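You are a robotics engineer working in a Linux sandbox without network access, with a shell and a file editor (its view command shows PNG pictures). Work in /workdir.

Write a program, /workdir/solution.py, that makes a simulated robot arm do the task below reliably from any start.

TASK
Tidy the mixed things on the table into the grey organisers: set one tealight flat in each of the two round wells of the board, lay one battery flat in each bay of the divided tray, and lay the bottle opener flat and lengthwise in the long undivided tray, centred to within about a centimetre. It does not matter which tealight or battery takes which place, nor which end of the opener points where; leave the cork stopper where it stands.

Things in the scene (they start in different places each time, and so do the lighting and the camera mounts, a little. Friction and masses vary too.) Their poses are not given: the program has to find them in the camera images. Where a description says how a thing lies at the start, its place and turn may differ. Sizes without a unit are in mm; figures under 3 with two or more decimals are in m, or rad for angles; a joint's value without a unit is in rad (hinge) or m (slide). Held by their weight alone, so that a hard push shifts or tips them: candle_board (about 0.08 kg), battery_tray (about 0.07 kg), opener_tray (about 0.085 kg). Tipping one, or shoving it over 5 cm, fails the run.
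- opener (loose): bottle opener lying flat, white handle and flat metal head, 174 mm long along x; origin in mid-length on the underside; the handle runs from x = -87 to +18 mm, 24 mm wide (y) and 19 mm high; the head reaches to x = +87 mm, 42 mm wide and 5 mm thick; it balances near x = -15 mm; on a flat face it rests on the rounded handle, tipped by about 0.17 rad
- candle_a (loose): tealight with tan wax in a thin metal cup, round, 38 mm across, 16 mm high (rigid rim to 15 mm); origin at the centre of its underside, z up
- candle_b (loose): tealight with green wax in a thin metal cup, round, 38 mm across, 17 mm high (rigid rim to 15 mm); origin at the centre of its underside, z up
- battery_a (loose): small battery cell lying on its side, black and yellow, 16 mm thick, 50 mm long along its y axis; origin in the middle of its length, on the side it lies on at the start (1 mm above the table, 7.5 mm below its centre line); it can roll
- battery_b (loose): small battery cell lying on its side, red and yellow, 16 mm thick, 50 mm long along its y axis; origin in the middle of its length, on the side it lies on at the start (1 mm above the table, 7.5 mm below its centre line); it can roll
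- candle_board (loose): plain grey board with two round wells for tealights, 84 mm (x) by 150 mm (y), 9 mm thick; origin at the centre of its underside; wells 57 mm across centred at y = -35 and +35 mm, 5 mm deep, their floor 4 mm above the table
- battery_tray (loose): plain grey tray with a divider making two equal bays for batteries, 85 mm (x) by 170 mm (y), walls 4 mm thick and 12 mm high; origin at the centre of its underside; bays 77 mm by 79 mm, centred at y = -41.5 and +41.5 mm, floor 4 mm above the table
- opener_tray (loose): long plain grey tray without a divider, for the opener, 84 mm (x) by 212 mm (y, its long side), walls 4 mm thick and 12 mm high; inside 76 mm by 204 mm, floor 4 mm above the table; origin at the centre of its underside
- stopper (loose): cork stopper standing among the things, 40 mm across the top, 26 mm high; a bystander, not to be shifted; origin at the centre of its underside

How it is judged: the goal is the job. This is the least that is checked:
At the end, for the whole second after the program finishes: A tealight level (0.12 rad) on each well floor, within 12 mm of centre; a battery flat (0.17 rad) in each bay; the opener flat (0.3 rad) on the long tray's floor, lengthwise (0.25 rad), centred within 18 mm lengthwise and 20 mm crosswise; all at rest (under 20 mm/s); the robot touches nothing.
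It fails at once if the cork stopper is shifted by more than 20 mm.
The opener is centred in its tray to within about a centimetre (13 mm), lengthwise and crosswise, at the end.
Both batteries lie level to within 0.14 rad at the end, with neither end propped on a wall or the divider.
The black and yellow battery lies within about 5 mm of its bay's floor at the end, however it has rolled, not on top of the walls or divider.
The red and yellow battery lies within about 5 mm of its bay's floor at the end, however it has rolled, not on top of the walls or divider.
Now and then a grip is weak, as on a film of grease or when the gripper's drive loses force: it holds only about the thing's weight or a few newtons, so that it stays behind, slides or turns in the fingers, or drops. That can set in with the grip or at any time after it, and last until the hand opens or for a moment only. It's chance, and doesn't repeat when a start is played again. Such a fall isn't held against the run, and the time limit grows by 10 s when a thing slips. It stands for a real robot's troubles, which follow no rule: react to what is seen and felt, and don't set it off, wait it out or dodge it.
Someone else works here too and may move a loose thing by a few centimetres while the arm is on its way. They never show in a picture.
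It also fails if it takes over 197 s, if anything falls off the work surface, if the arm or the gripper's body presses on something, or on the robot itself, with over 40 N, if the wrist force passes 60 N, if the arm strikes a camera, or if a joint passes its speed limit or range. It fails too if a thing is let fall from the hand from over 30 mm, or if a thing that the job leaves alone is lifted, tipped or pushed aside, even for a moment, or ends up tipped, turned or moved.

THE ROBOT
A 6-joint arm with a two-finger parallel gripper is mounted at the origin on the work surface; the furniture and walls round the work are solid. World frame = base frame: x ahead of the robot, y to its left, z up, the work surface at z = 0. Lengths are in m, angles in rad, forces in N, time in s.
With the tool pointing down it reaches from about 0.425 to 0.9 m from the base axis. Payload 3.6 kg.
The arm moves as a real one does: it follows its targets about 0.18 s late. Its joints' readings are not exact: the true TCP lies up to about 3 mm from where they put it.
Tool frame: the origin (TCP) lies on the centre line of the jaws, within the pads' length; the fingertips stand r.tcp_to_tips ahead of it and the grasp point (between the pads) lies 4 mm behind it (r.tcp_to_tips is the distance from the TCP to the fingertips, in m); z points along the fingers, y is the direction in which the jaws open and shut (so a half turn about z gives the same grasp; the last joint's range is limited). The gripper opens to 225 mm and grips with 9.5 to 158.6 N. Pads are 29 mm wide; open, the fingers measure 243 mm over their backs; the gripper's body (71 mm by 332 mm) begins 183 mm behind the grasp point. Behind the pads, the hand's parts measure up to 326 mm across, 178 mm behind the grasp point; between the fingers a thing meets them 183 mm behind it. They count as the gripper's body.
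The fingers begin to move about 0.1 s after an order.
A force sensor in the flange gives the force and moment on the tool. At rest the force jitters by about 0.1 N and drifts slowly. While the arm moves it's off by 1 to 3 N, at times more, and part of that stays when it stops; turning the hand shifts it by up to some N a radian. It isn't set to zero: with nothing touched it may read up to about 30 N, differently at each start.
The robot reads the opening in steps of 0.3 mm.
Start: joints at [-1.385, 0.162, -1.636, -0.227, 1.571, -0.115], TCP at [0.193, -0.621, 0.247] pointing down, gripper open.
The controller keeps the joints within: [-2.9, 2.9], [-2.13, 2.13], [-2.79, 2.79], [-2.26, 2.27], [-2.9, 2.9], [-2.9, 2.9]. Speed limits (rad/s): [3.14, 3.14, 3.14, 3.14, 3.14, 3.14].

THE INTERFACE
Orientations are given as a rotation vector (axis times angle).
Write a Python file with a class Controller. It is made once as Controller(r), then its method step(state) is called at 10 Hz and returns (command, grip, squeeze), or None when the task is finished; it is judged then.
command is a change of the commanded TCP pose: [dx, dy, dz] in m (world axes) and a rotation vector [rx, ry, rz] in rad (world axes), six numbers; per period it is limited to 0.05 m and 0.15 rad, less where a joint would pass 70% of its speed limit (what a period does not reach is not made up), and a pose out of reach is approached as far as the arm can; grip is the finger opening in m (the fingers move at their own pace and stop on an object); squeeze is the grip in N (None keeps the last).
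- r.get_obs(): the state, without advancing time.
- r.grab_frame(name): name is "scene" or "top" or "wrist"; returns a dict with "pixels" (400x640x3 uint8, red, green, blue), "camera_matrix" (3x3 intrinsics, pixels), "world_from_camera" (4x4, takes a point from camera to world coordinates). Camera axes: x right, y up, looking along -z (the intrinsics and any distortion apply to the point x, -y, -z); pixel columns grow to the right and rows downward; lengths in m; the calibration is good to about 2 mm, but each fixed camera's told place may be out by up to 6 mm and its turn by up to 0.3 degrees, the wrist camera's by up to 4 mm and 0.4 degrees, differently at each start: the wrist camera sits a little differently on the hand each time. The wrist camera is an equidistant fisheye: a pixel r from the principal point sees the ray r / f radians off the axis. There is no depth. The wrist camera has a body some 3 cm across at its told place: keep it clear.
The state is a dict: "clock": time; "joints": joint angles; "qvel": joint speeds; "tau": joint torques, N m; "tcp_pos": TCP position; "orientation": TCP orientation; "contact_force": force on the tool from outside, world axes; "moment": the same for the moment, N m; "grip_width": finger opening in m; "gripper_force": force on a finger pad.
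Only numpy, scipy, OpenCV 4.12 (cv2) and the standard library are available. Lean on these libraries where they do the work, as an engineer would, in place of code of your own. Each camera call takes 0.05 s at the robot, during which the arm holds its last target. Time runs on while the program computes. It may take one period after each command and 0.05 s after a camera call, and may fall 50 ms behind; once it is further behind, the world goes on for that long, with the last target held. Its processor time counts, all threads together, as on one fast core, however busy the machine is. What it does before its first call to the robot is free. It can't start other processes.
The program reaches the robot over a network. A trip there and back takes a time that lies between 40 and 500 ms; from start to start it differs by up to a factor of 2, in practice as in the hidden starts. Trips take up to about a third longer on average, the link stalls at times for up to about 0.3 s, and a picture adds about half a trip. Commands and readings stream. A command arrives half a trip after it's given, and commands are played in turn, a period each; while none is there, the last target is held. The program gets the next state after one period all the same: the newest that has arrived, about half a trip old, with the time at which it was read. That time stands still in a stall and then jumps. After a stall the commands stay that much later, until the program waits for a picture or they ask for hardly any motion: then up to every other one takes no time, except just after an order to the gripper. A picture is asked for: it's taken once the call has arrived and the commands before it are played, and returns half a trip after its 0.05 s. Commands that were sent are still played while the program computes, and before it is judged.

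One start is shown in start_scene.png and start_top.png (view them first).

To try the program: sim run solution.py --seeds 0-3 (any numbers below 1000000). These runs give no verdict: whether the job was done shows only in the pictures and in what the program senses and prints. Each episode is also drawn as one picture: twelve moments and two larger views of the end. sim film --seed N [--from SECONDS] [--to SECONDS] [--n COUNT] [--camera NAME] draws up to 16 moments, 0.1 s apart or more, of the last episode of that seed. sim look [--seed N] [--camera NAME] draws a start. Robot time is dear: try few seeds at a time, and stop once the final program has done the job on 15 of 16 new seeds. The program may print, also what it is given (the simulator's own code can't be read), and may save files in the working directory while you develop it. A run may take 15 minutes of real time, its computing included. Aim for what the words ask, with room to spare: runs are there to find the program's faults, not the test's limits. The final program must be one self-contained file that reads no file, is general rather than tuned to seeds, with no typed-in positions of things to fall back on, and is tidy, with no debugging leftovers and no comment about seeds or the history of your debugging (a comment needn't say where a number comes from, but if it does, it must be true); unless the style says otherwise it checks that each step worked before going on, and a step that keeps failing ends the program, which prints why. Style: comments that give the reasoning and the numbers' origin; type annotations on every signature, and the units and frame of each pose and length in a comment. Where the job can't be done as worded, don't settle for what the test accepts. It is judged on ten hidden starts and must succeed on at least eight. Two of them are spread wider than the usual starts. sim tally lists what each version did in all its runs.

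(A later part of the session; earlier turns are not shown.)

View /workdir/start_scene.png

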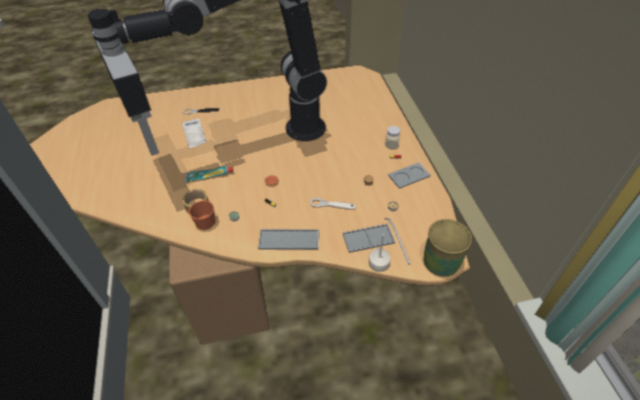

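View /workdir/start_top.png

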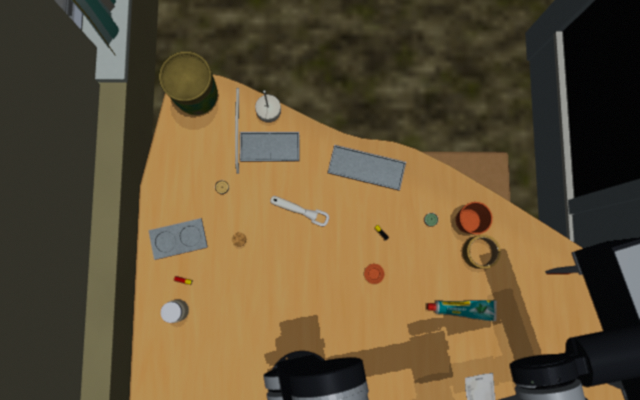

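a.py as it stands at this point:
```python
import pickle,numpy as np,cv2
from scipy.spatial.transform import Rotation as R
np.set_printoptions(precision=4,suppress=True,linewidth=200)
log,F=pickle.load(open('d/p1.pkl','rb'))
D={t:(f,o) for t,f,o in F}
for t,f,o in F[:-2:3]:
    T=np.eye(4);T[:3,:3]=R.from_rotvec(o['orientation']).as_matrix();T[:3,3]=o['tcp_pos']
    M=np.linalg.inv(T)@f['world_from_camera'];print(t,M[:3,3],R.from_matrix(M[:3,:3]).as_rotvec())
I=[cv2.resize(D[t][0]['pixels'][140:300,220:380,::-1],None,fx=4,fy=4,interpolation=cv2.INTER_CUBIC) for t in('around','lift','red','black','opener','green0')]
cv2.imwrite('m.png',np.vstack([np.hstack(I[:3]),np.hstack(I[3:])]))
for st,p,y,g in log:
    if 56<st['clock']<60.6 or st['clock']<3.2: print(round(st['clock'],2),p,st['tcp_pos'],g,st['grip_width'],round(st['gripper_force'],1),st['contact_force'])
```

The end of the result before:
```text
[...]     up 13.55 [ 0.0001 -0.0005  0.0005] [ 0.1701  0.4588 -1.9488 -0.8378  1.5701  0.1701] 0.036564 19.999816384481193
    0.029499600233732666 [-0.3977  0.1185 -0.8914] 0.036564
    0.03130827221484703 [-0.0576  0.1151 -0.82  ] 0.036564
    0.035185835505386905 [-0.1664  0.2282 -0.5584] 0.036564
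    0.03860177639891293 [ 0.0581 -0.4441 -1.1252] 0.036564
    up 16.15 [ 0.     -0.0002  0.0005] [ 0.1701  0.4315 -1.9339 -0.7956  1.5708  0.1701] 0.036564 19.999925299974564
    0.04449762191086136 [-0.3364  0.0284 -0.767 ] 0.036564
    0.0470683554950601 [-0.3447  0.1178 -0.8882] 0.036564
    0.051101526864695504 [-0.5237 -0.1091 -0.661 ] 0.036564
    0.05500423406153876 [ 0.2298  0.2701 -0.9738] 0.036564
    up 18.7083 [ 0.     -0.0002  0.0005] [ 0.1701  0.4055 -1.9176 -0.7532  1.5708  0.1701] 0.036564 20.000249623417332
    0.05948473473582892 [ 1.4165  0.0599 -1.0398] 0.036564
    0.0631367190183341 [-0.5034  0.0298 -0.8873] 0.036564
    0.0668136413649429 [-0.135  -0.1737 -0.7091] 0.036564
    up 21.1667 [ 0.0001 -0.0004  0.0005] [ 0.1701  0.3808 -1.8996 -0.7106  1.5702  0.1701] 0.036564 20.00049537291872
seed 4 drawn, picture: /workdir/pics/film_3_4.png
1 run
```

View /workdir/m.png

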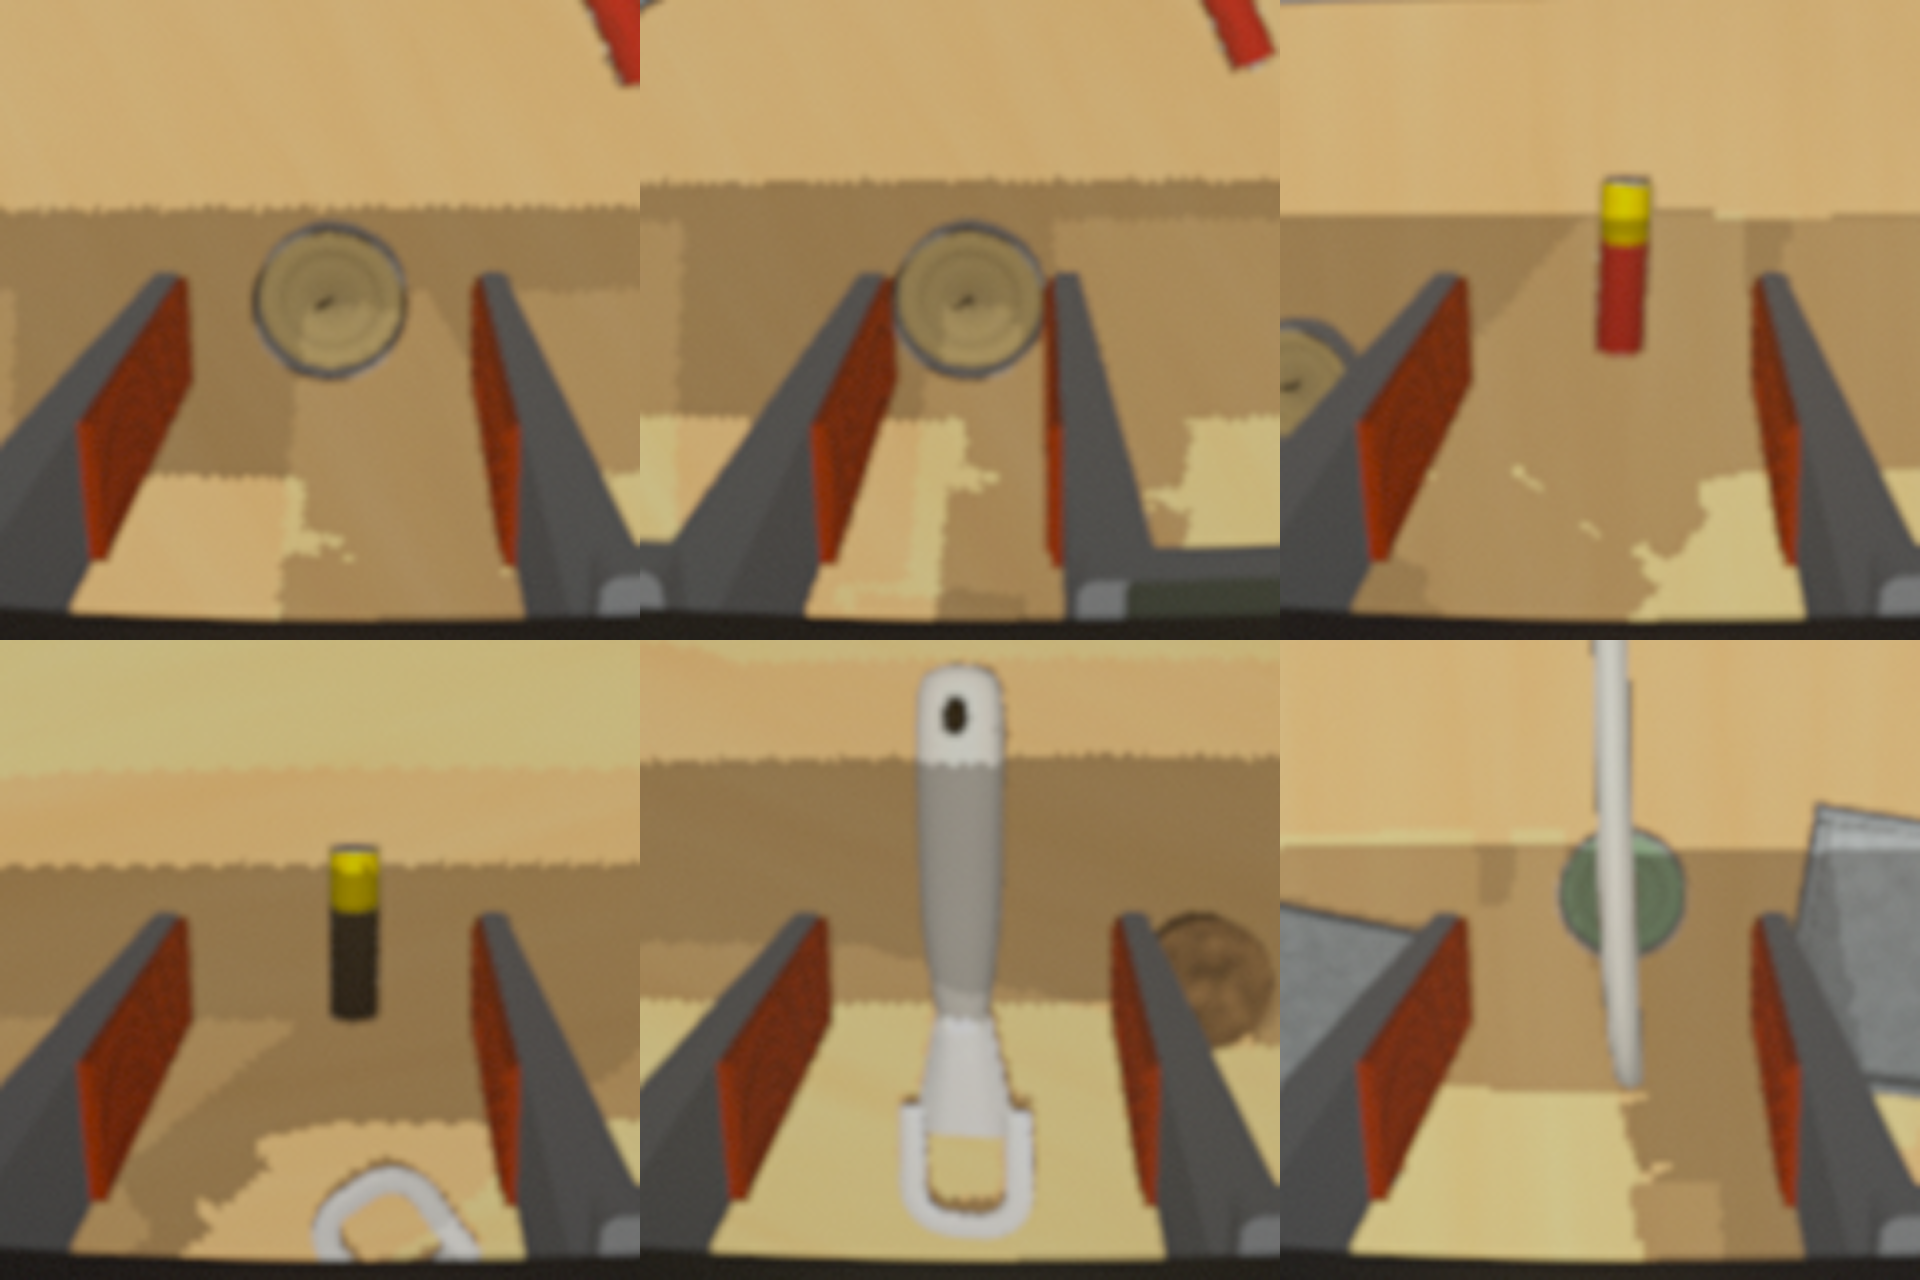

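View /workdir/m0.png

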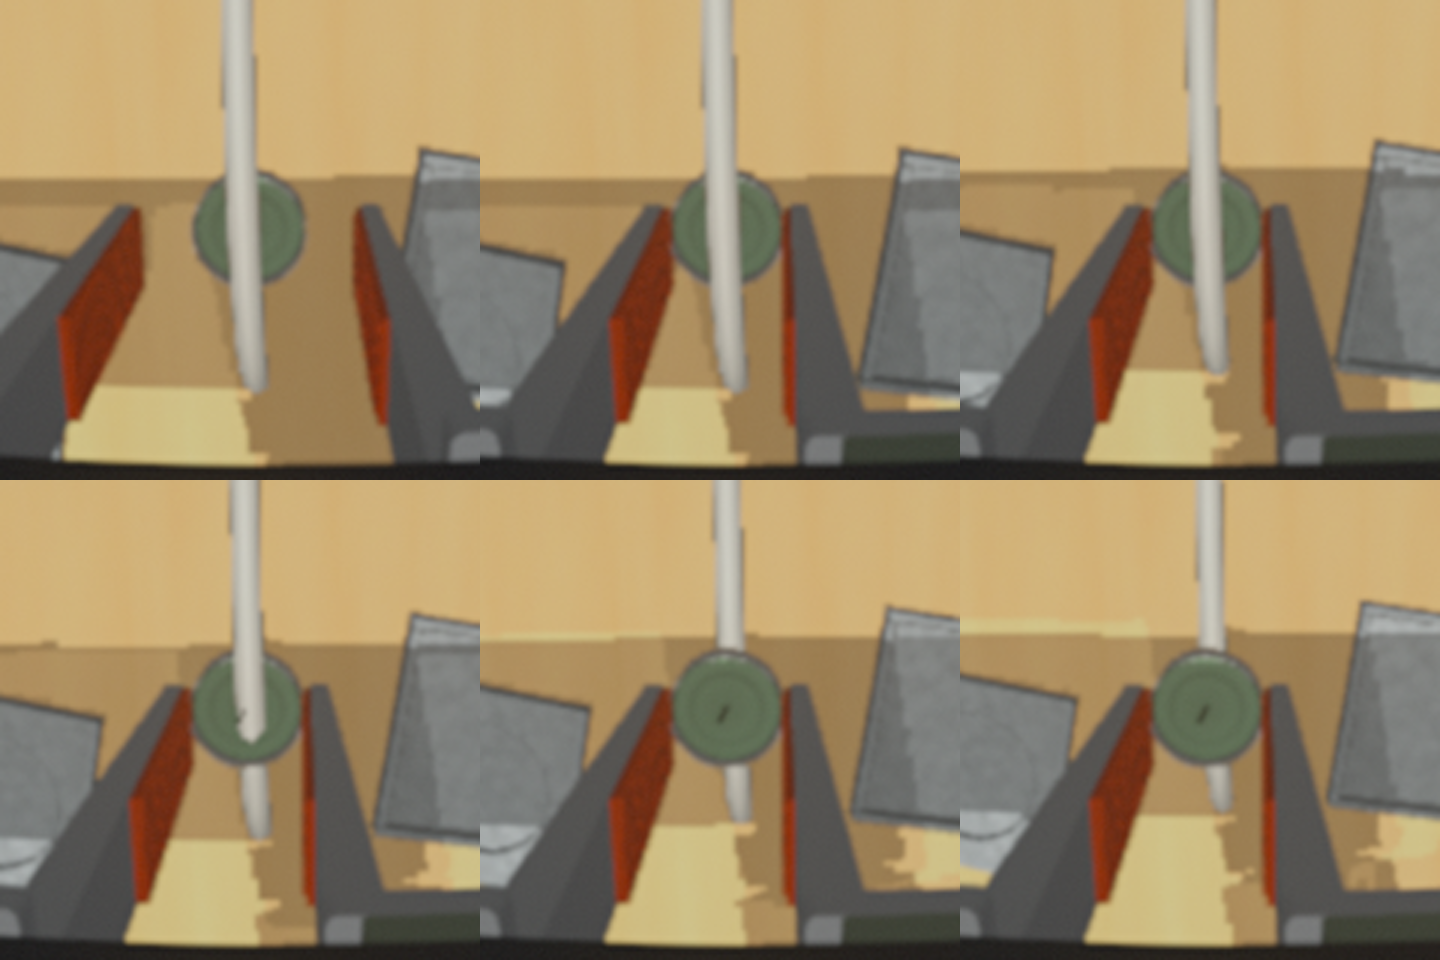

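```bash
cd /workdir; cat > probe3.py <<'E'
import pickle,hashlib
class Controller:
    def __init__(s,r):
        F={n:r.grab_frame(n) for n in ('top','scene','wrist')}; o=r.get_obs()
        k=hashlib.md5(F['top']['world_from_camera'].tobytes()).hexdigest()[:5]; print(k,o['clock'])
        pickle.dump((o,F),open(f'd/s_{k}.pkl','wb'))
    def step(s,st): return None
E
sim run probe3.py --seeds 0-9 | grep -v -e peaks -e printed | paste - -
cat > a.py <<'E'
import pickle,numpy as np,cv2
np.set_printoptions(precision=1,suppress=True,linewidth=200)
for fn,rs in(('p1',[(4.5,6.7),(54.3,56.3)]),('p2',[(5,9),(11,13.6)])):
  log,F=pickle.load(open(f'd/{fn}.pkl','rb'))
  for a,b in rs:
    print()
    for st,p,y,g in log:
      if a<st['clock']<b: print(round(st['clock'],2),round(p[2]*1e3,1),(st['tcp_pos']-p)*1e3,end=' | ')
o,F=pickle.load(open('d/p0.pkl','rb'))
cv2.imwrite('m.png',cv2.resize(np.vstack([F[n]['pixels'][...,::-1] for n in('top','scene')]),None,fx=2,fy=2))
E
python3 a.py
```

View /workdir/m.png

```text
seed 0: ran (2.76 s)	    2354d 1.2833
seed 1: ran (2.53 s)	    24a79 1.0583
seed 2: ran (2.86 s)	    1e138 1.4
seed 3: ran (2.55 s)	    80620 1.1167
seed 4: ran (2.74 s)	    6b599 1.275
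seed 5: ran (2.58 s)	    45c15 1.175
seed 6: ran (3.15 s)	    1e2d1 1.6417
seed 7: ran (2.55 s)	    2bf67 1.1417
seed 8: ran (3.34 s)	    c1f7b 1.8667
seed 9: ran (3.19 s)	    c581b 1.7
10 run	

4.66 195.8 [ 0.  -0.3  4.7] | 4.78 184.4 [ 0.1 -0.3 16.1] | 4.84 167.6 [ 0.1 -0.3 32.9] | 4.98 147.2 [ 0.1 -0.3 53.3] | 5.08 125.0 [ 0.3 -0.5 74.4] | 5.18 102.8 [ 1.  -1.  91.3] | 5.29 82.4 [ 1.  -1.  98.3] | 5.39 65.6 [ 1.3 -1.2 98.5] | 5.49 54.2 [ 1.5 -1.4 90. ] | 5.6 50.0 [ 1.6 -1.4 70.9] | 5.69 50.0 [ 1.4 -1.2 52.2] | 5.78 50.0 [ 1.3 -1.2 38.1] | 5.9 50.0 [ 1.1 -1.1 19.8] | 5.98 50.0 [ 0.9 -0.9 11.3] | 6.08 50.0 [ 0.7 -0.8  5.8] | 
54.33 50.0 [ 28.4 102.    2.9] | 54.45 50.0 [27.7 84.4  3.8] | 54.52 50.0 [25.8 73.3  3.9] | 54.62 48.5 [20.3 52.6  5.5] | 54.74 44.4 [13.  29.8  9.5] | 54.84 38.6 [ 8.  15.6 15.2] | 54.93 32.0 [ 4.2  7.1 21. ] | 55.03 25.4 [ 1.5  2.6 25.9] | 55.16 19.6 [ 0.3  0.8 28.3] | 55.24 15.5 [ 2.9 -1.6 31.1] | 55.34 14.0 [ 2.8 -1.7 27. ] | 55.45 14.0 [ 1.6 -1.  19.3] | 55.54 14.0 [ 1.  -0.6 13. ] | 55.65 14.0 [ 0.5 -0.3  7. ] | 55.73 14.0 [ 0.3 -0.2  3.7] | 55.84 14.0 [ 0.2 -0.1  1.5] | 
5.06 100.0 [-46.1 -79.3  37. ] | 5.17 99.7 [-33.2 -59.3  27.3] | 5.28 98.7 [-22.2 -40.5  19.2] | 5.38 97.2 [-14.  -25.5  13.6] | 5.47 95.2 [ -7.7 -13.6  10.3] | 5.58 92.8 [-3.2 -5.3  9.6] | 5.67 89.8 [-1.3 -2.1 11.2] | 5.76 86.6 [-0.5 -1.  13.8] | 5.88 83.0 [ 0.3 -0.4 16.4] | 5.97 79.1 [ 1.3 -0.1 19.8] | 6.07 74.9 [ 2.8  0.2 23.3] | 6.17 70.6 [ 3.9  0.4 25.9] | 6.25 66.2 [ 2.9  0.3 27.3] | 6.37 61.6 [ 1.6  0.  26.8] | 6.43 57.0 [ 1.1 -0.  28.7] | 6.5 52.4 [ 0.8 -0.1 30.5] | 6.67 47.8 [ 0.3 -0.1 27.7] | 6.75 43.4 [ 0.2 -0.2 28.8] | 6.84 39.1 [ 0.1 -0.2 29. ] | 6.97 34.9 [ 0.1 -0.2 27.1] | 7.06 31.0 [ 0.1 -0.2 27.2] | 7.13 27.4 [ 0.  -0.2 27.3] | 7.25 24.2 [ 0.  -0.2 25.3] | 7.33 21.2 [ 0.  -0.2 24.5] | 7.47 18.8 [ 0.1 -0.2 20.9] | 7.55 16.8 [ 0.  -0.2 19.8] | 7.67 15.3 [ 0.  -0.2 16.4] | 7.78 14.3 [ 0.  -0.2 13.8] | 7.88 14.0 [ 0.  -0.2 10.8] | 7.97 14.0 [ 0.  -0.2  8. ]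 | 8.07 14.0 [ 0.  -0.2  5.7] | 8.16 14.0 [ 0.1 -0.4  3.8] | 8.27 14.0 [ 0.1 -0.4  2.2] | 8.38 14.0 [ 0.1 -0.5  1.2] | 8.99 14.0 [ 0.1 -0.5  0.5] | 
11.15 15.0 [ 0.1 -0.4 -0.5] | 11.21 16.0 [ 0.1 -0.4 -1.5] | 11.3 17.0 [ 0.1 -0.4 -2.5] | 11.47 18.0 [ 0.1 -0.5 -3.5] | 11.58 19.0 [ 0.1 -0.4 -4.5] | 11.68 20.0 [ 0.1 -0.5 -5.5] | 11.78 21.0 [-0.4 -0.5 -6.6] | 11.87 22.0 [-1.1 -0.7 -7.5] | 11.96 23.0 [-2.2 -0.8 -8.4] | 12.07 24.0 [-3.1 -1.  -8.2] | 12.18 25.0 [-2.9 -1.  -7.2] | 12.27 26.0 [-1.8 -0.8 -6.1] | 12.3 27.0 [-1.5 -0.7 -6.4] | 12.46 28.0 [-0.5 -0.5 -4.7] | 12.56 29.0 [-0.3 -0.5 -4.6] | 12.64 29.0 [-0.2 -0.5 -3.7] | 12.71 29.0 [-0.  -0.5 -3. ] | 12.88 29.0 [ 0.  -0.4 -1.3] | 12.97 29.0 [ 0.1 -0.4 -0.2] | 13.07 29.0 [ 0.1 -0.4  0.3] |
```

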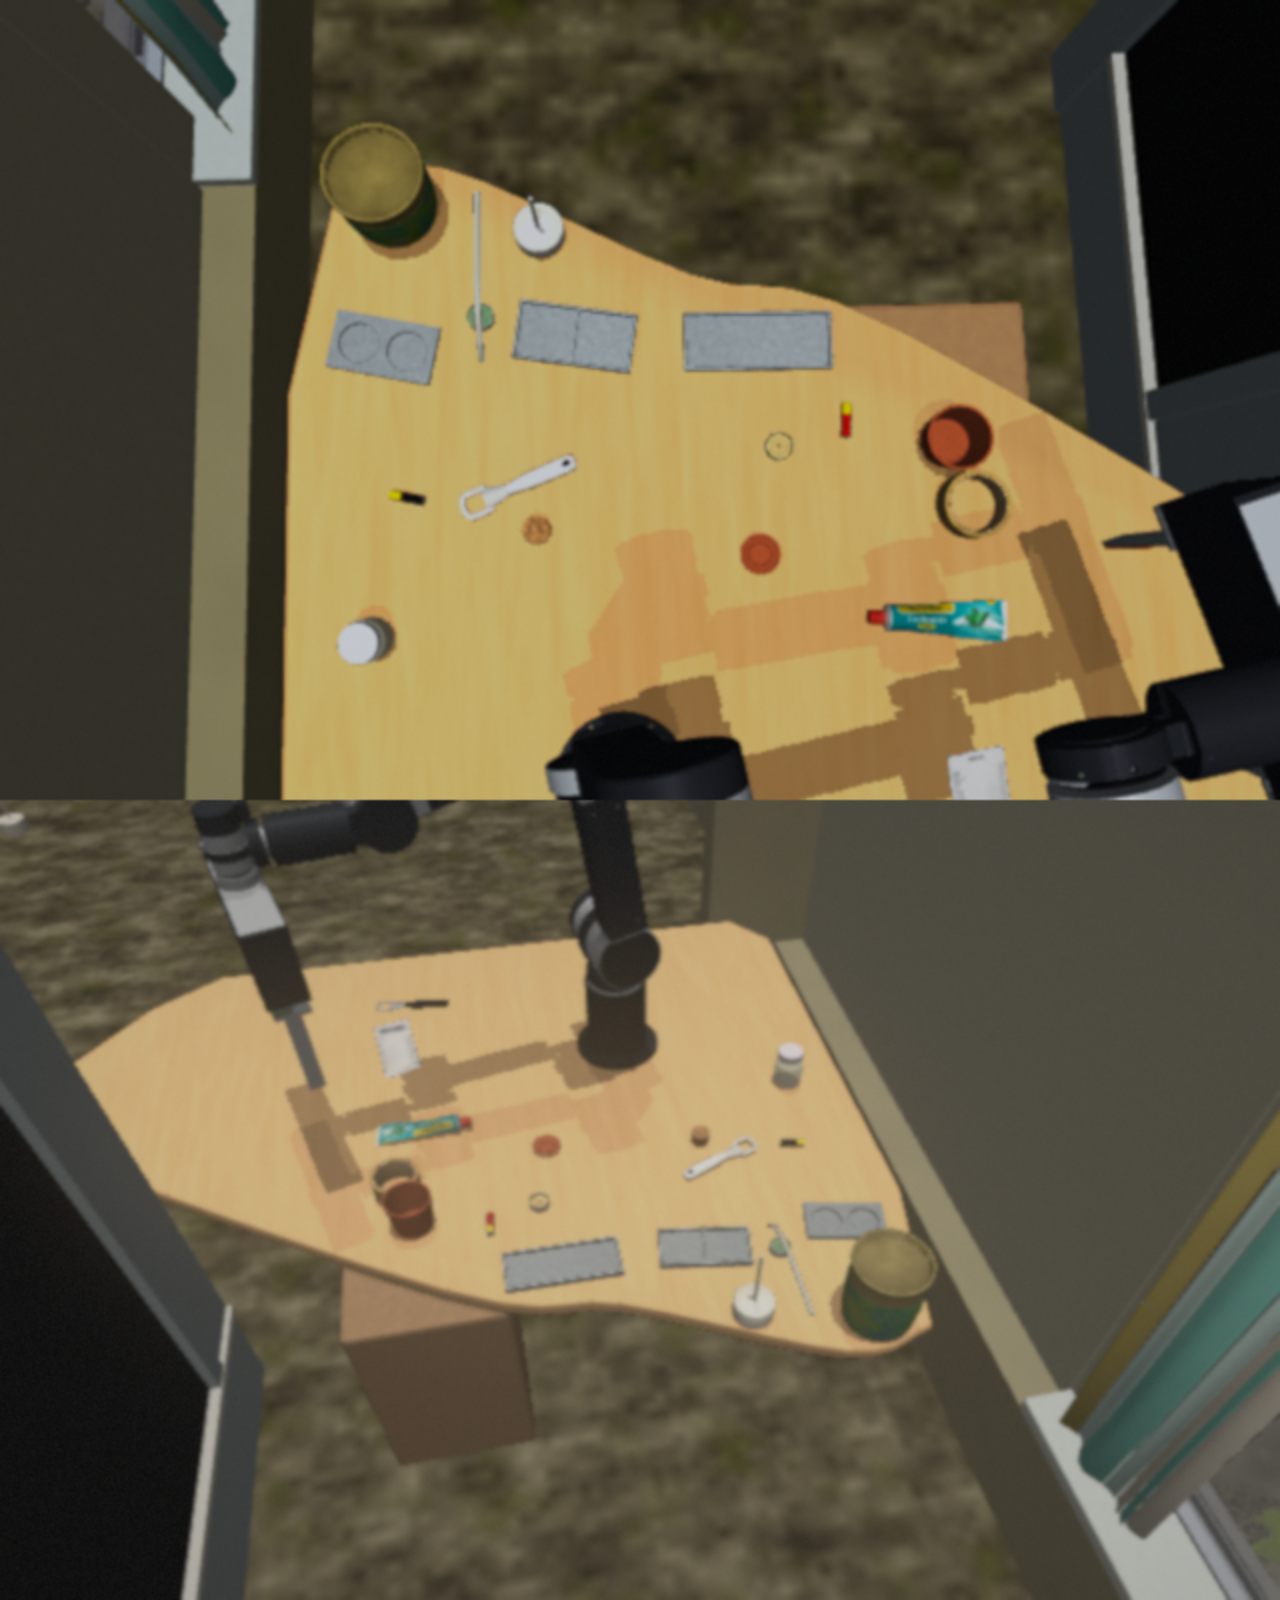

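```bash
cd /workdir; i=0; for k in 2354d 24a79 1e138 80620 6b599 45c15 1e2d1 2bf67 c1f7b c581b; do mv d/s_$k.pkl d/s$i.pkl; i=$((i+1)); done
cat > a.py <<'E'
import pickle,numpy as np,cv2
from scipy.spatial.transform import Rotation as R
np.set_printoptions(precision=4,suppress=True,linewidth=200)
o,F=pickle.load(open('d/p0.pkl','rb'))
def ray(f,u,v,fish=False):
    K=f['camera_matrix'];T=f['world_from_camera'];x,y=(u-K[0,2])/K[0,0],(v-K[1,2])/K[1,1]
    if fish: t=np.hypot(x,y);x,y=x*np.tan(t)/t,y*np.tan(t)/t
    return T[:3,3],T[:3,:3]@[x,-y,-1]
for a,b in(((253,183),(1026,601)),((195,180),(1074,590)),((1120,55),(215,585)),((372,172),(893,463)),((530,198),(760,460)),((962,437),(408,398)),((358,643),(790,252))):
    (p,d),(q,e)=ray(F['top'],a[0]/2,a[1]/2),ray(F['scene'],b[0]/2,b[1]/2)
    t=np.linalg.lstsq(np.c_[d,-e],q-p)[0];print(p+t[0]*d,q+t[1]*e)
I=[];J=[]
for s in range(10):
    o,F=pickle.load(open(f'd/s{s}.pkl','rb'));f=F['wrist']
    T=np.eye(4);T[:3,:3]=R.from_rotvec(o['orientation']).as_matrix();T[:3,3]=o['tcp_pos']
    M=np.linalg.inv(T)@f['world_from_camera'];K=f['camera_matrix'];print(s,M[:3,3],R.from_matrix(M[:3,:3]).as_rotvec(),K[0,0],K[:2,2],o['tcp_pos'],F['top']['camera_matrix'][0,0],F['top']['world_from_camera'][:3,3])
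    im=cv2.resize(f['pixels'][...,::-1],None,fx=4,fy=4,interpolation=cv2.INTER_CUBIC)
    for P in [(x,y,z) for x in(-.0145,.0145) for y in(-.1125,.1125) for z in(.008,-.07)]:
        c=(np.array(P)-M[:3,3])@M[:3,:3];r=np.hypot(c[0],c[1]);t=np.arctan2(r,-c[2]);uv=K[:2,2]+K[0,0]*t/r*np.array([c[0],-c[1]])
        cv2.circle(im,tuple((uv*4+1.5).round().astype(int)),2,(255,255,0),-1)
    I.append(np.hstack([im[760:1200,520:840],im[760:1200,1580:1900]]))
cv2.imwrite('m.png',np.vstack([np.hstack(I[i:i+3]) for i in(0,3,6)]))
E
python3 a.py; for s in $(seq 10 49); do p=$(sim look --seed $s --camera top | cut -d' ' -f2); cp $p d/top$s.png; done
python3 -c "
import cv2,numpy as np
I=[cv2.imread(f'd/top{i}.png')[70:330,130:510] for i in range(10,40)]
cv2.imwrite('m0.png',np.vstack([np.hstack(I[i:i+5]) for i in range(0,30,5)]))"
```

View /workdir/m.png

View /workdir/m0.png

```text
[ 0.9275  0.5891 -0.2045] [ 0.9301  0.5994 -0.1998]
[ 0.9306  0.6798 -0.1907] [ 0.9333  0.69   -0.1854]
[ 0.8996 -0.6506  0.2334] [ 0.8957 -0.6959  0.2551]
[0.8093 0.307  0.1455] [0.8096 0.3085 0.146 ]
[0.7651 0.0991 0.1517] [0.7647 0.097  0.1514]
[ 0.4405 -0.47    0.0701] [ 0.4403 -0.4716  0.0706]
[0.1965 0.3396 0.0865] [0.1954 0.3346 0.0853]
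0 [ 0.0898  0.0181 -0.2865] [2.1049 2.104  0.2336] 309.70691628693146 [319.7284 198.8262] [ 0.1925 -0.6205  0.246 ] 520.9226993066301 [0.3122 0.001  1.4763]
1 [ 0.0898  0.0181 -0.2865] [2.1048 2.104  0.2337] 309.70691628693146 [319.7284 198.8262] [ 0.1926 -0.6206  0.2461] 520.9226993066301 [ 0.3119 -0.0097  1.4718]
2 [ 0.0898  0.0181 -0.2865] [2.1049 2.1041 0.2337] 309.70691628693146 [319.7284 198.8262] [ 0.1926 -0.6205  0.246 ] 520.9226993066301 [ 0.2982 -0.0172  1.5007]
3 [ 0.0898  0.0181 -0.2865] [2.1048 2.104  0.2337] 309.70691628693146 [319.7284 198.8262] [ 0.1926 -0.6206  0.2461] 520.9226993066301 [ 0.3135 -0.0177  1.4956]
4 [ 0.0898  0.0181 -0.2865] [2.1049 2.104  0.2337] 309.70691628693146 [319.7284 198.8262] [ 0.1926 -0.6205  0.246 ] 520.9226993066301 [ 0.3141 -0.0115  1.4684]
5 [ 0.0898  0.0181 -0.2865] [2.1049 2.104  0.2337] 309.70691628693146 [319.7284 198.8262] [ 0.1925 -0.6206  0.246 ] 520.9226993066301 [ 0.2886 -0.0113  1.4984]
6 [ 0.0898  0.0181 -0.2865] [2.1049 2.104  0.2337] 309.70691628693146 [319.7284 198.8262] [ 0.1926 -0.6205  0.246 ] 520.9226993066301 [ 0.2963 -0.03    1.4993]
7 [ 0.0898  0.0181 -0.2865] [2.1049 2.104  0.2336] 309.70691628693146 [319.7284 198.8262] [ 0.1925 -0.6205  0.246 ] 520.9226993066301 [ 0.3133 -0.0008  1.4685]
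8 [ 0.0898  0.0181 -0.2865] [2.1049 2.1041 0.2336] 309.70691628693146 [319.7284 198.8262] [ 0.1925 -0.6205  0.246 ] 520.9226993066301 [ 0.2874 -0.0049  1.4903]
9 [ 0.0898  0.0181 -0.2865] [2.1049 2.104  0.2337] 309.70691628693146 [319.7284 198.8262] [ 0.1925 -0.6206  0.246 ] 520.9226993066301 [ 0.2862 -0.0161  1.4957]
```

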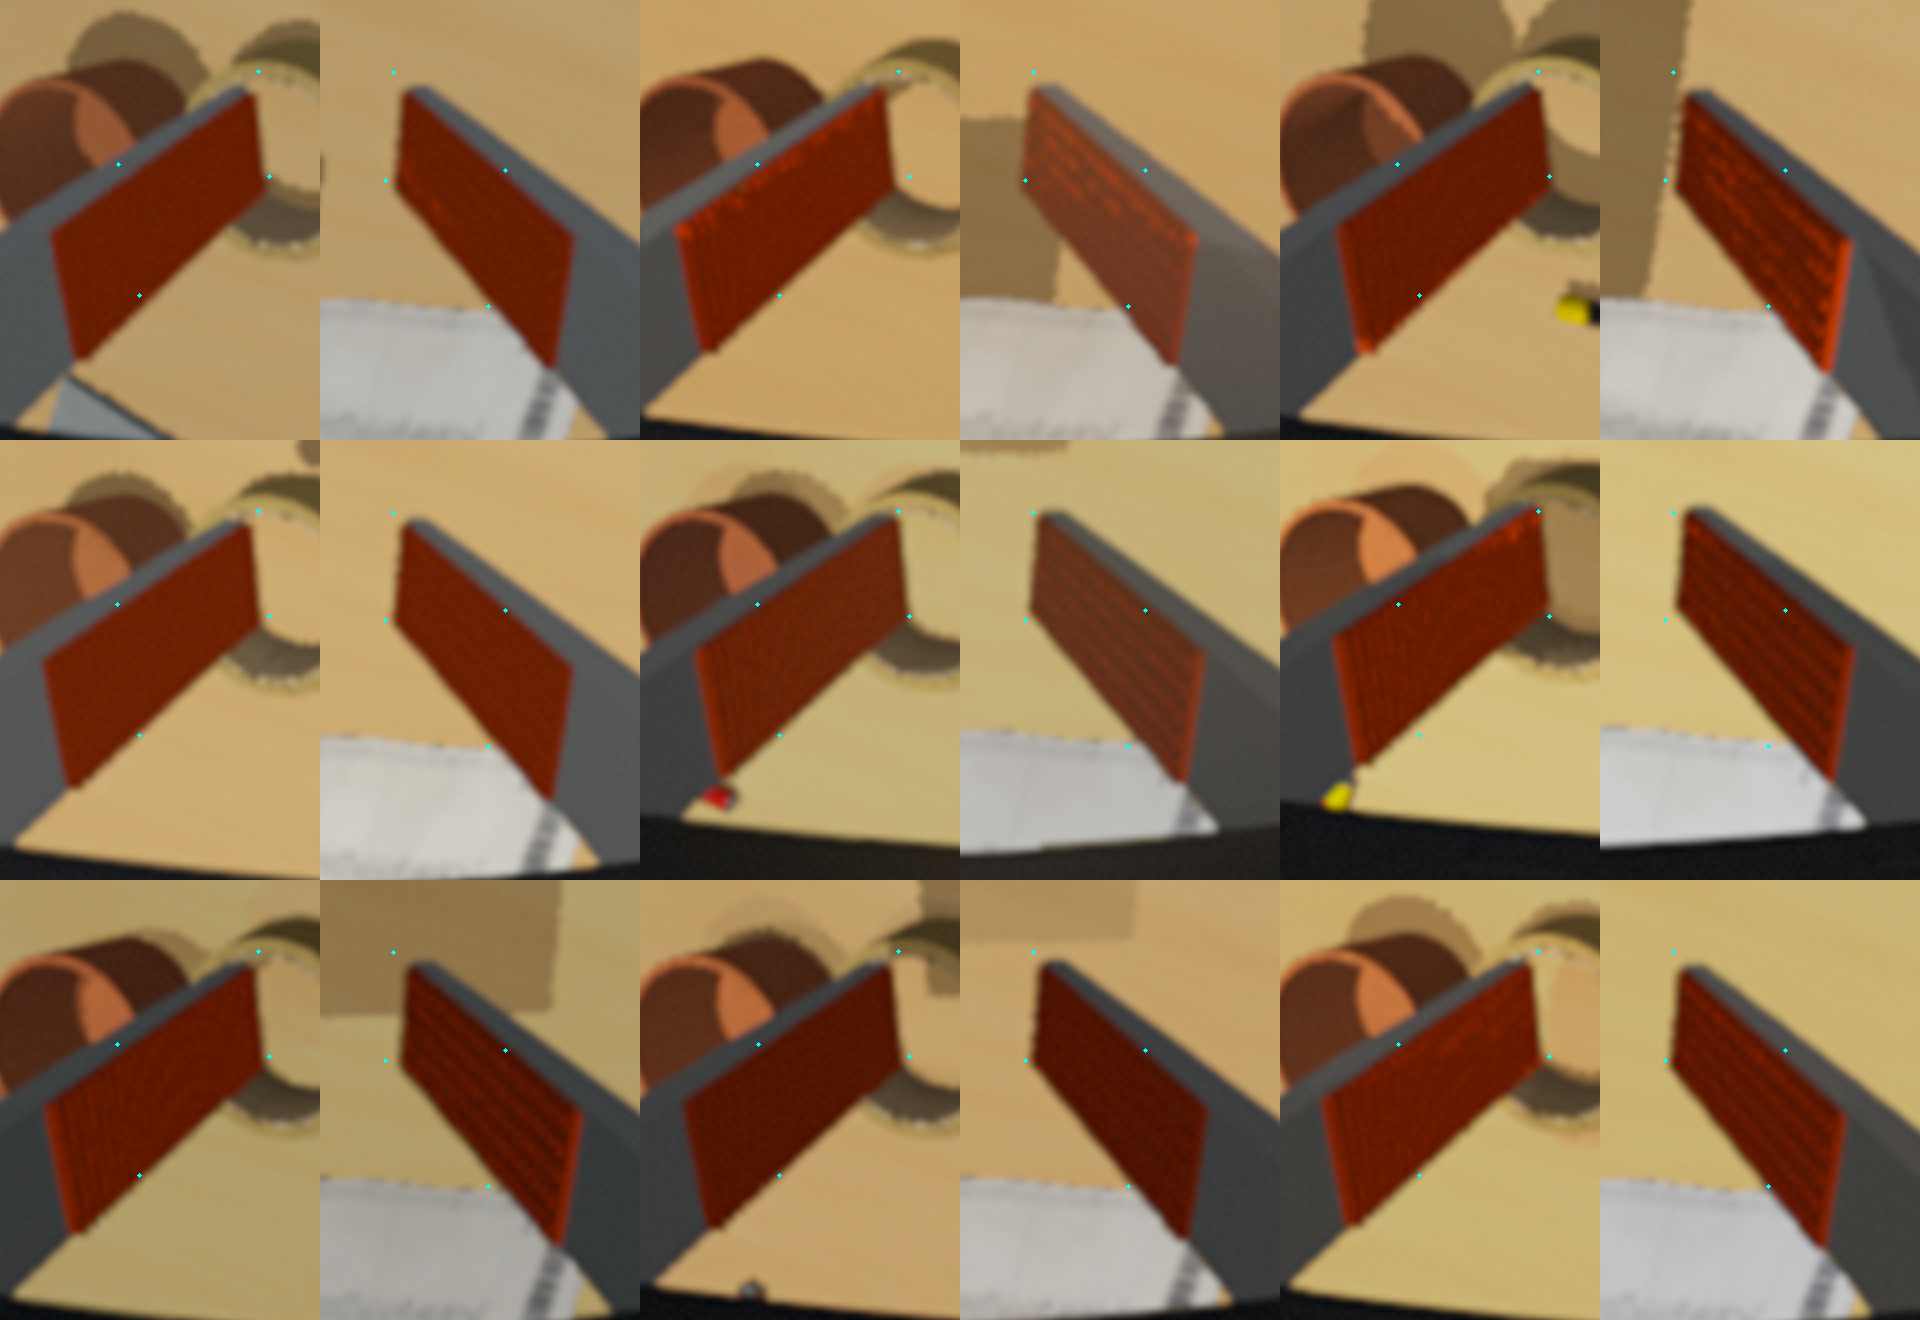

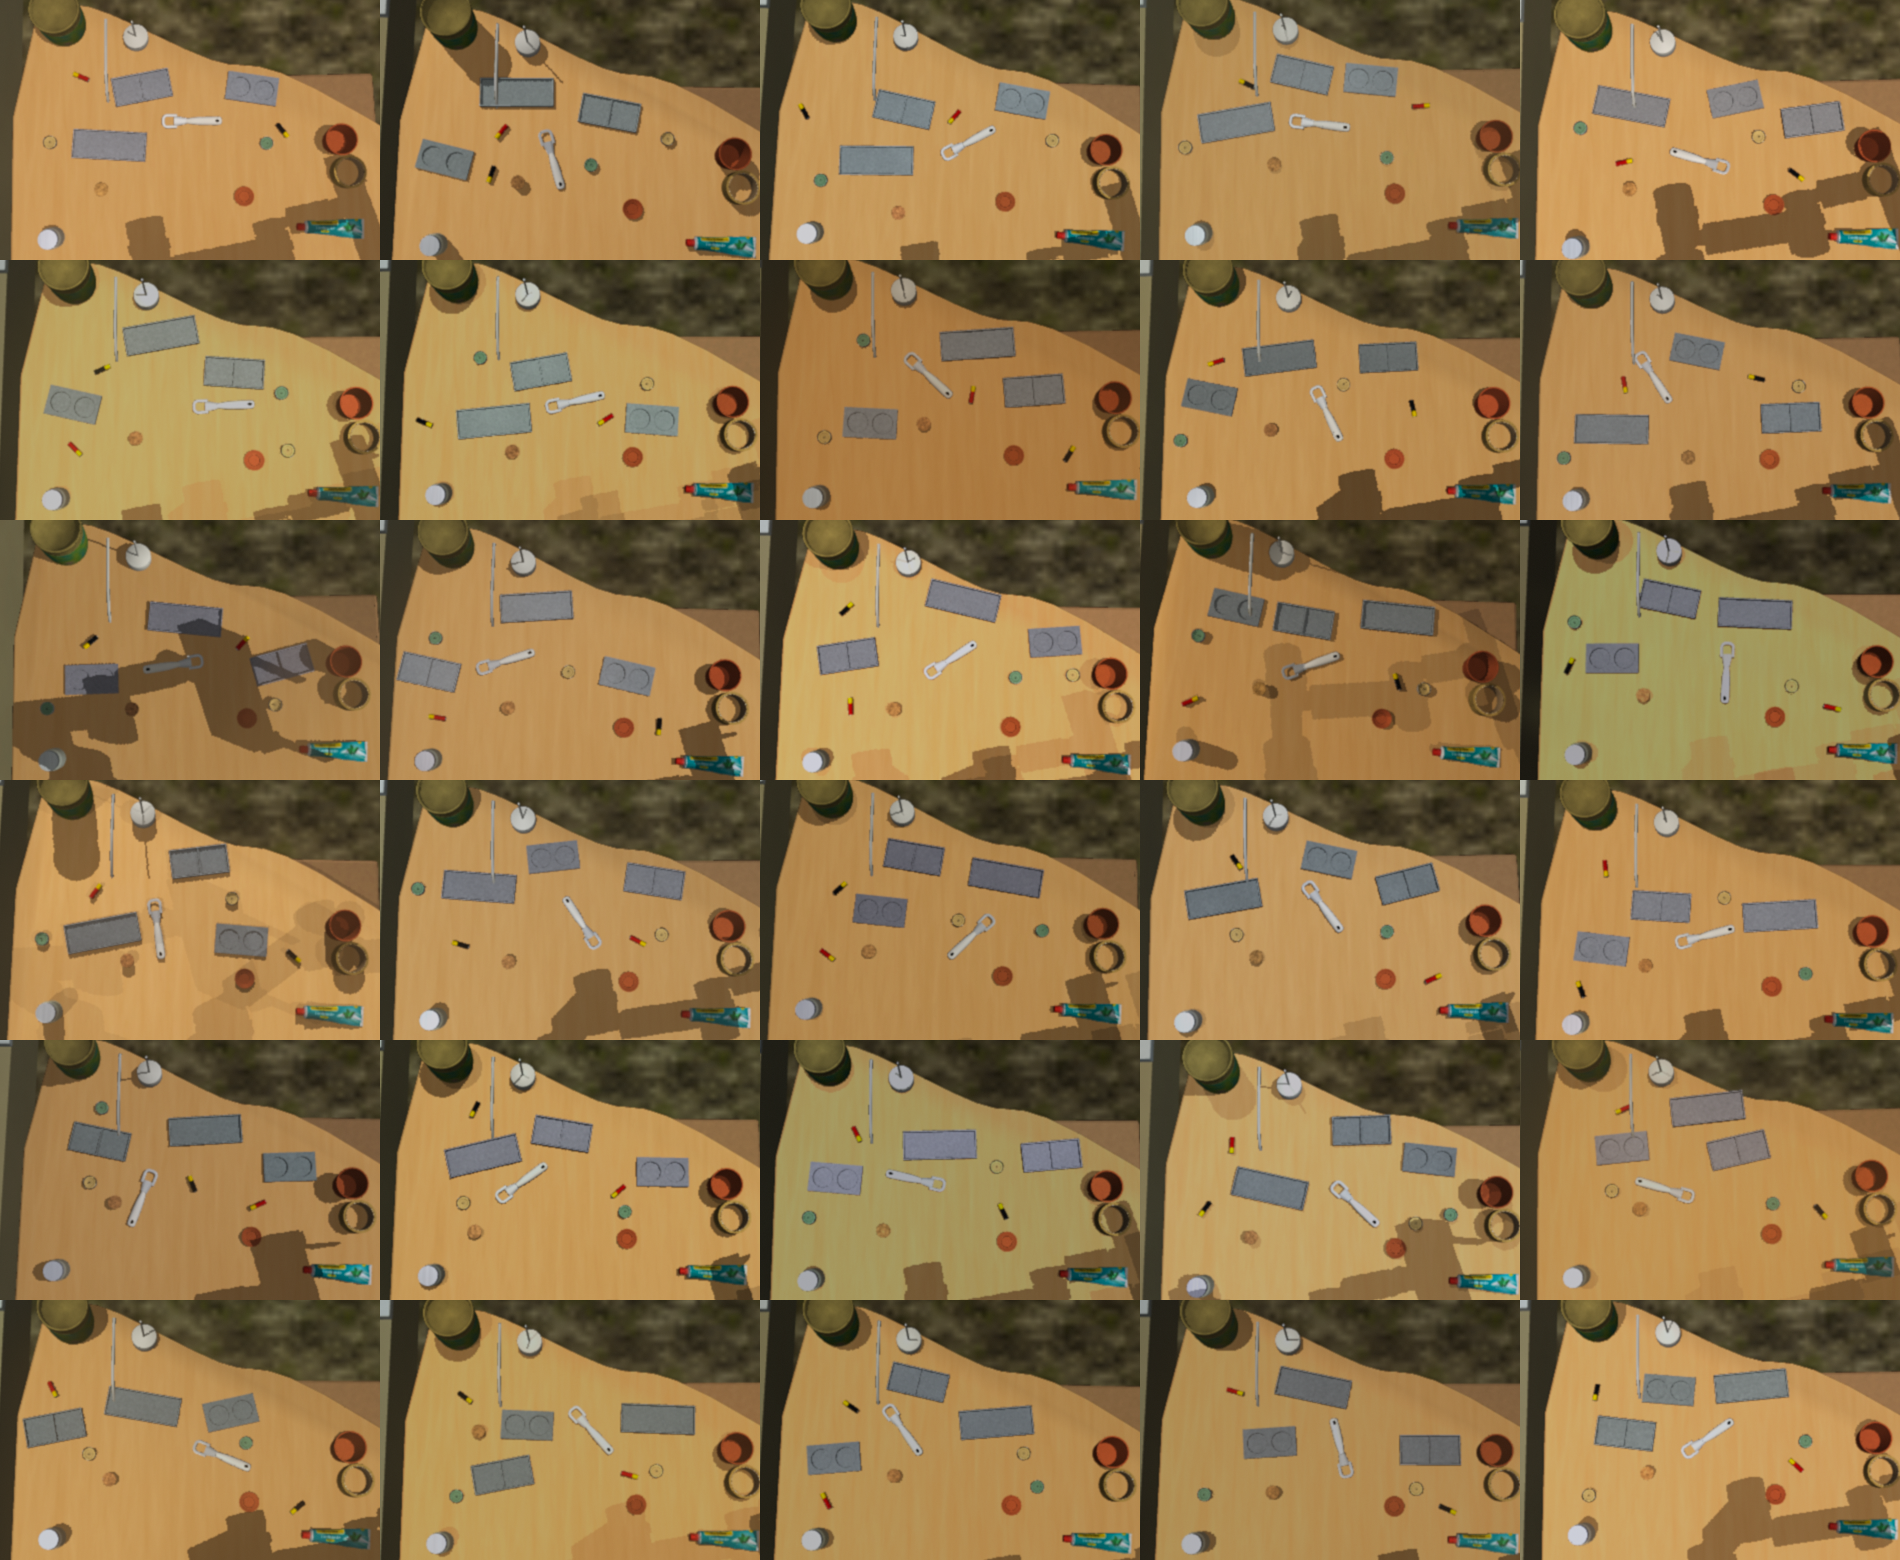

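```bash
cd /workdir; cat > a.py <<'E'
import pickle,numpy as np,cv2
from scipy.spatial.transform import Rotation as R
from scipy import ndimage as N, optimize as O
np.set_printoptions(precision=2,suppress=True,linewidth=200)
def load(f,o):
    T=np.eye(4);T[:3,:3]=R.from_rotvec(o['orientation']).as_matrix();T[:3,3]=o['tcp_pos']
    p=f['pixels'].astype('f')
    return np.linalg.inv(T)@f['world_from_camera'],f['camera_matrix'],cv2.GaussianBlur(p[...,0]-1.6*p[...,1],None,.7),o['grip_width']
D=[]
for s in range(10):
    o,F=pickle.load(open(f'd/s{s}.pkl','rb'));D.append(load(F['wrist'],o))
log,F=pickle.load(open('d/p1.pkl','rb'))
E=[load(f,o) for t,f,o in F[:13:2]]
def proj(M,K,P):
    c=(P-M[:3,3])@M[:3,:3];r=np.hypot(c[...,0],c[...,1]);t=np.arctan2(r,-c[...,2]);return K[:2,2]+K[0,0]*(t/r)[...,None]*c[...,:2]*[1,-1]
def sc(x,g,d,w):
    M,K,im,W=d;M=M.copy();M[:3,3]+=x[:3]*1e-3;M[:3,:3]=R.from_rotvec(x[3:]*.0017).as_matrix()@M[:3,:3]
    a,b,z,t=np.array(g)*1e-3;s=0
    for sg in(-1,1):
        C=np.array([[a,W/2,.008],[-a,W/2,.008],[-a,W/2,.008],[-b,W/2,-z],[-b,W/2+t,-z],[b,W/2+t,-z],[b,W/2+t,-z],[a,W/2+t,.008]]).reshape(4,2,3)*[1,sg,1]
        uv=proj(M,K,C[:,:1]+(C[:,1:]-C[:,:1])*np.linspace(.15,.85,12)[:,None])
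        e=uv[:,-1]-uv[:,0];n=e[:,::-1]*[1,-1]/np.linalg.norm(e,axis=1)[:,None];n*=np.sign(((uv.mean(1)-uv.mean((0,1)))*n).sum(1))[:,None]
        f=lambda q:N.map_coordinates(im,[q[...,1],q[...,0]],order=1)
        v=f(uv-w*n[:,None])-f(uv+w*n[:,None]);s+=(v/np.hypot(v,80)).mean()/2
    return -s+.0004*(x@x)
def fit(g,d,x=None):
    for w in((4,1.2) if x is None else (1.2,)):
        r=O.minimize(sc,np.zeros(6) if x is None else x,(g,d,w),method='BFGS',options=dict(eps=.02,gtol=2e-4));x=r.x
    return x,r.fun
g=[11.5,13.5,108,2.5];X=[fit(g,d)[0] for d in D]
r=O.minimize(lambda v:sum(sc(v[4+6*i:10+6*i],v[:4],d,1.2) for i,d in enumerate(D)),np.r_[g,np.ravel(X)],method='L-BFGS-B',options=dict(eps=.005,maxfun=6000));g=r.x[:4];print(g)
for d in D+E: x,f=fit(g,d);print(x,round(f,3),'tip shift',x[:3]+np.cross(x[3:]*.0017,[-90,-18,294]))
t,f,o=F[11];a=-1.17
u,v=np.meshgrid(np.arange(-.11,.11,.0002),np.arange(-.04,.04,.0002))
P=np.stack([.4+u*np.cos(a)-v*np.sin(a),.135+u*np.sin(a)+v*np.cos(a),0*u+.01],-1)
im=cv2.remap(f['pixels'][...,::-1],proj(f['world_from_camera'],f['camera_matrix'],P).astype('f'),None,2);im[::50,::2]=0;im[::2,::50]=0
cv2.imwrite('m.png',im)
E
python3 a.py
```

View /workdir/m.png

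```text
[13.9  13.84 97.07 -0.19]
[ 0.87 -1.74  4.68 -1.53  1.63  1.92] -0.681 tip shift [ 1.74 -1.27  4.98]
[ 0.57  1.07  4.08 -2.38  1.13  1.03] -0.619 tip shift [1.16 2.1  4.33]
[ 1.47 -1.81  3.26  0.57  1.47 -1.34] -0.677 tip shift [ 2.16 -1.89  3.47]
[-1.   -0.81  5.27 -0.8   0.8   0.66] -0.695 tip shift [-0.58 -0.51  5.42]
[-1.5  -1.13  1.25 -1.28  0.11  2.16] -0.636 tip shift [-1.38 -0.82  1.31]
[-3.49 -1.73  2.75  0.4  -0.48 -0.9 ] -0.699 tip shift [-3.75 -1.79  2.66]
[-0.77 -1.75  6.8  -0.45  1.15  1.71] -0.651 tip shift [-0.14 -1.79  6.99]
[-0.54 -0.3   4.52 -0.95  0.86  1.67] -0.62 tip shift [-0.06 -0.08  4.68]
[-0.15 -0.03  4.7  -0.06  0.98 -1.2 ] -0.706 tip shift [0.3  0.19 4.85]
[-1.2  -2.24  4.73  0.53  0.29  0.69] -0.503 tip shift [-1.03 -2.61  4.76]
[-1.06 -1.03  0.94 -1.24  0.23  2.23] -0.635 tip shift [-0.88 -0.75  1.01]
[-4.29 -2.32  8.7  -2.19  0.98 -0.65] -0.479 tip shift [-3.82 -1.12  8.92]
[-4.33 -2.22  8.2  -2.03  0.44 -0.26] -0.577 tip shift [-4.12 -1.17  8.33]
[-4.21 -2.44  8.2  -2.31  1.04 -0.61] -0.492 tip shift [-3.7  -1.19  8.43]
[-4.3  -2.48  8.19 -2.68  1.28 -0.38] -0.551 tip shift [-3.68 -1.08  8.47]
[-4.04 -2.66  8.19 -3.01  0.56 -0.43] -0.457 tip shift [-3.77 -1.09  8.37]
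[-4.29 -2.42  8.15 -2.6   1.16 -0.47] -0.455 tip shift [-3.73 -1.05  8.4 ]
```

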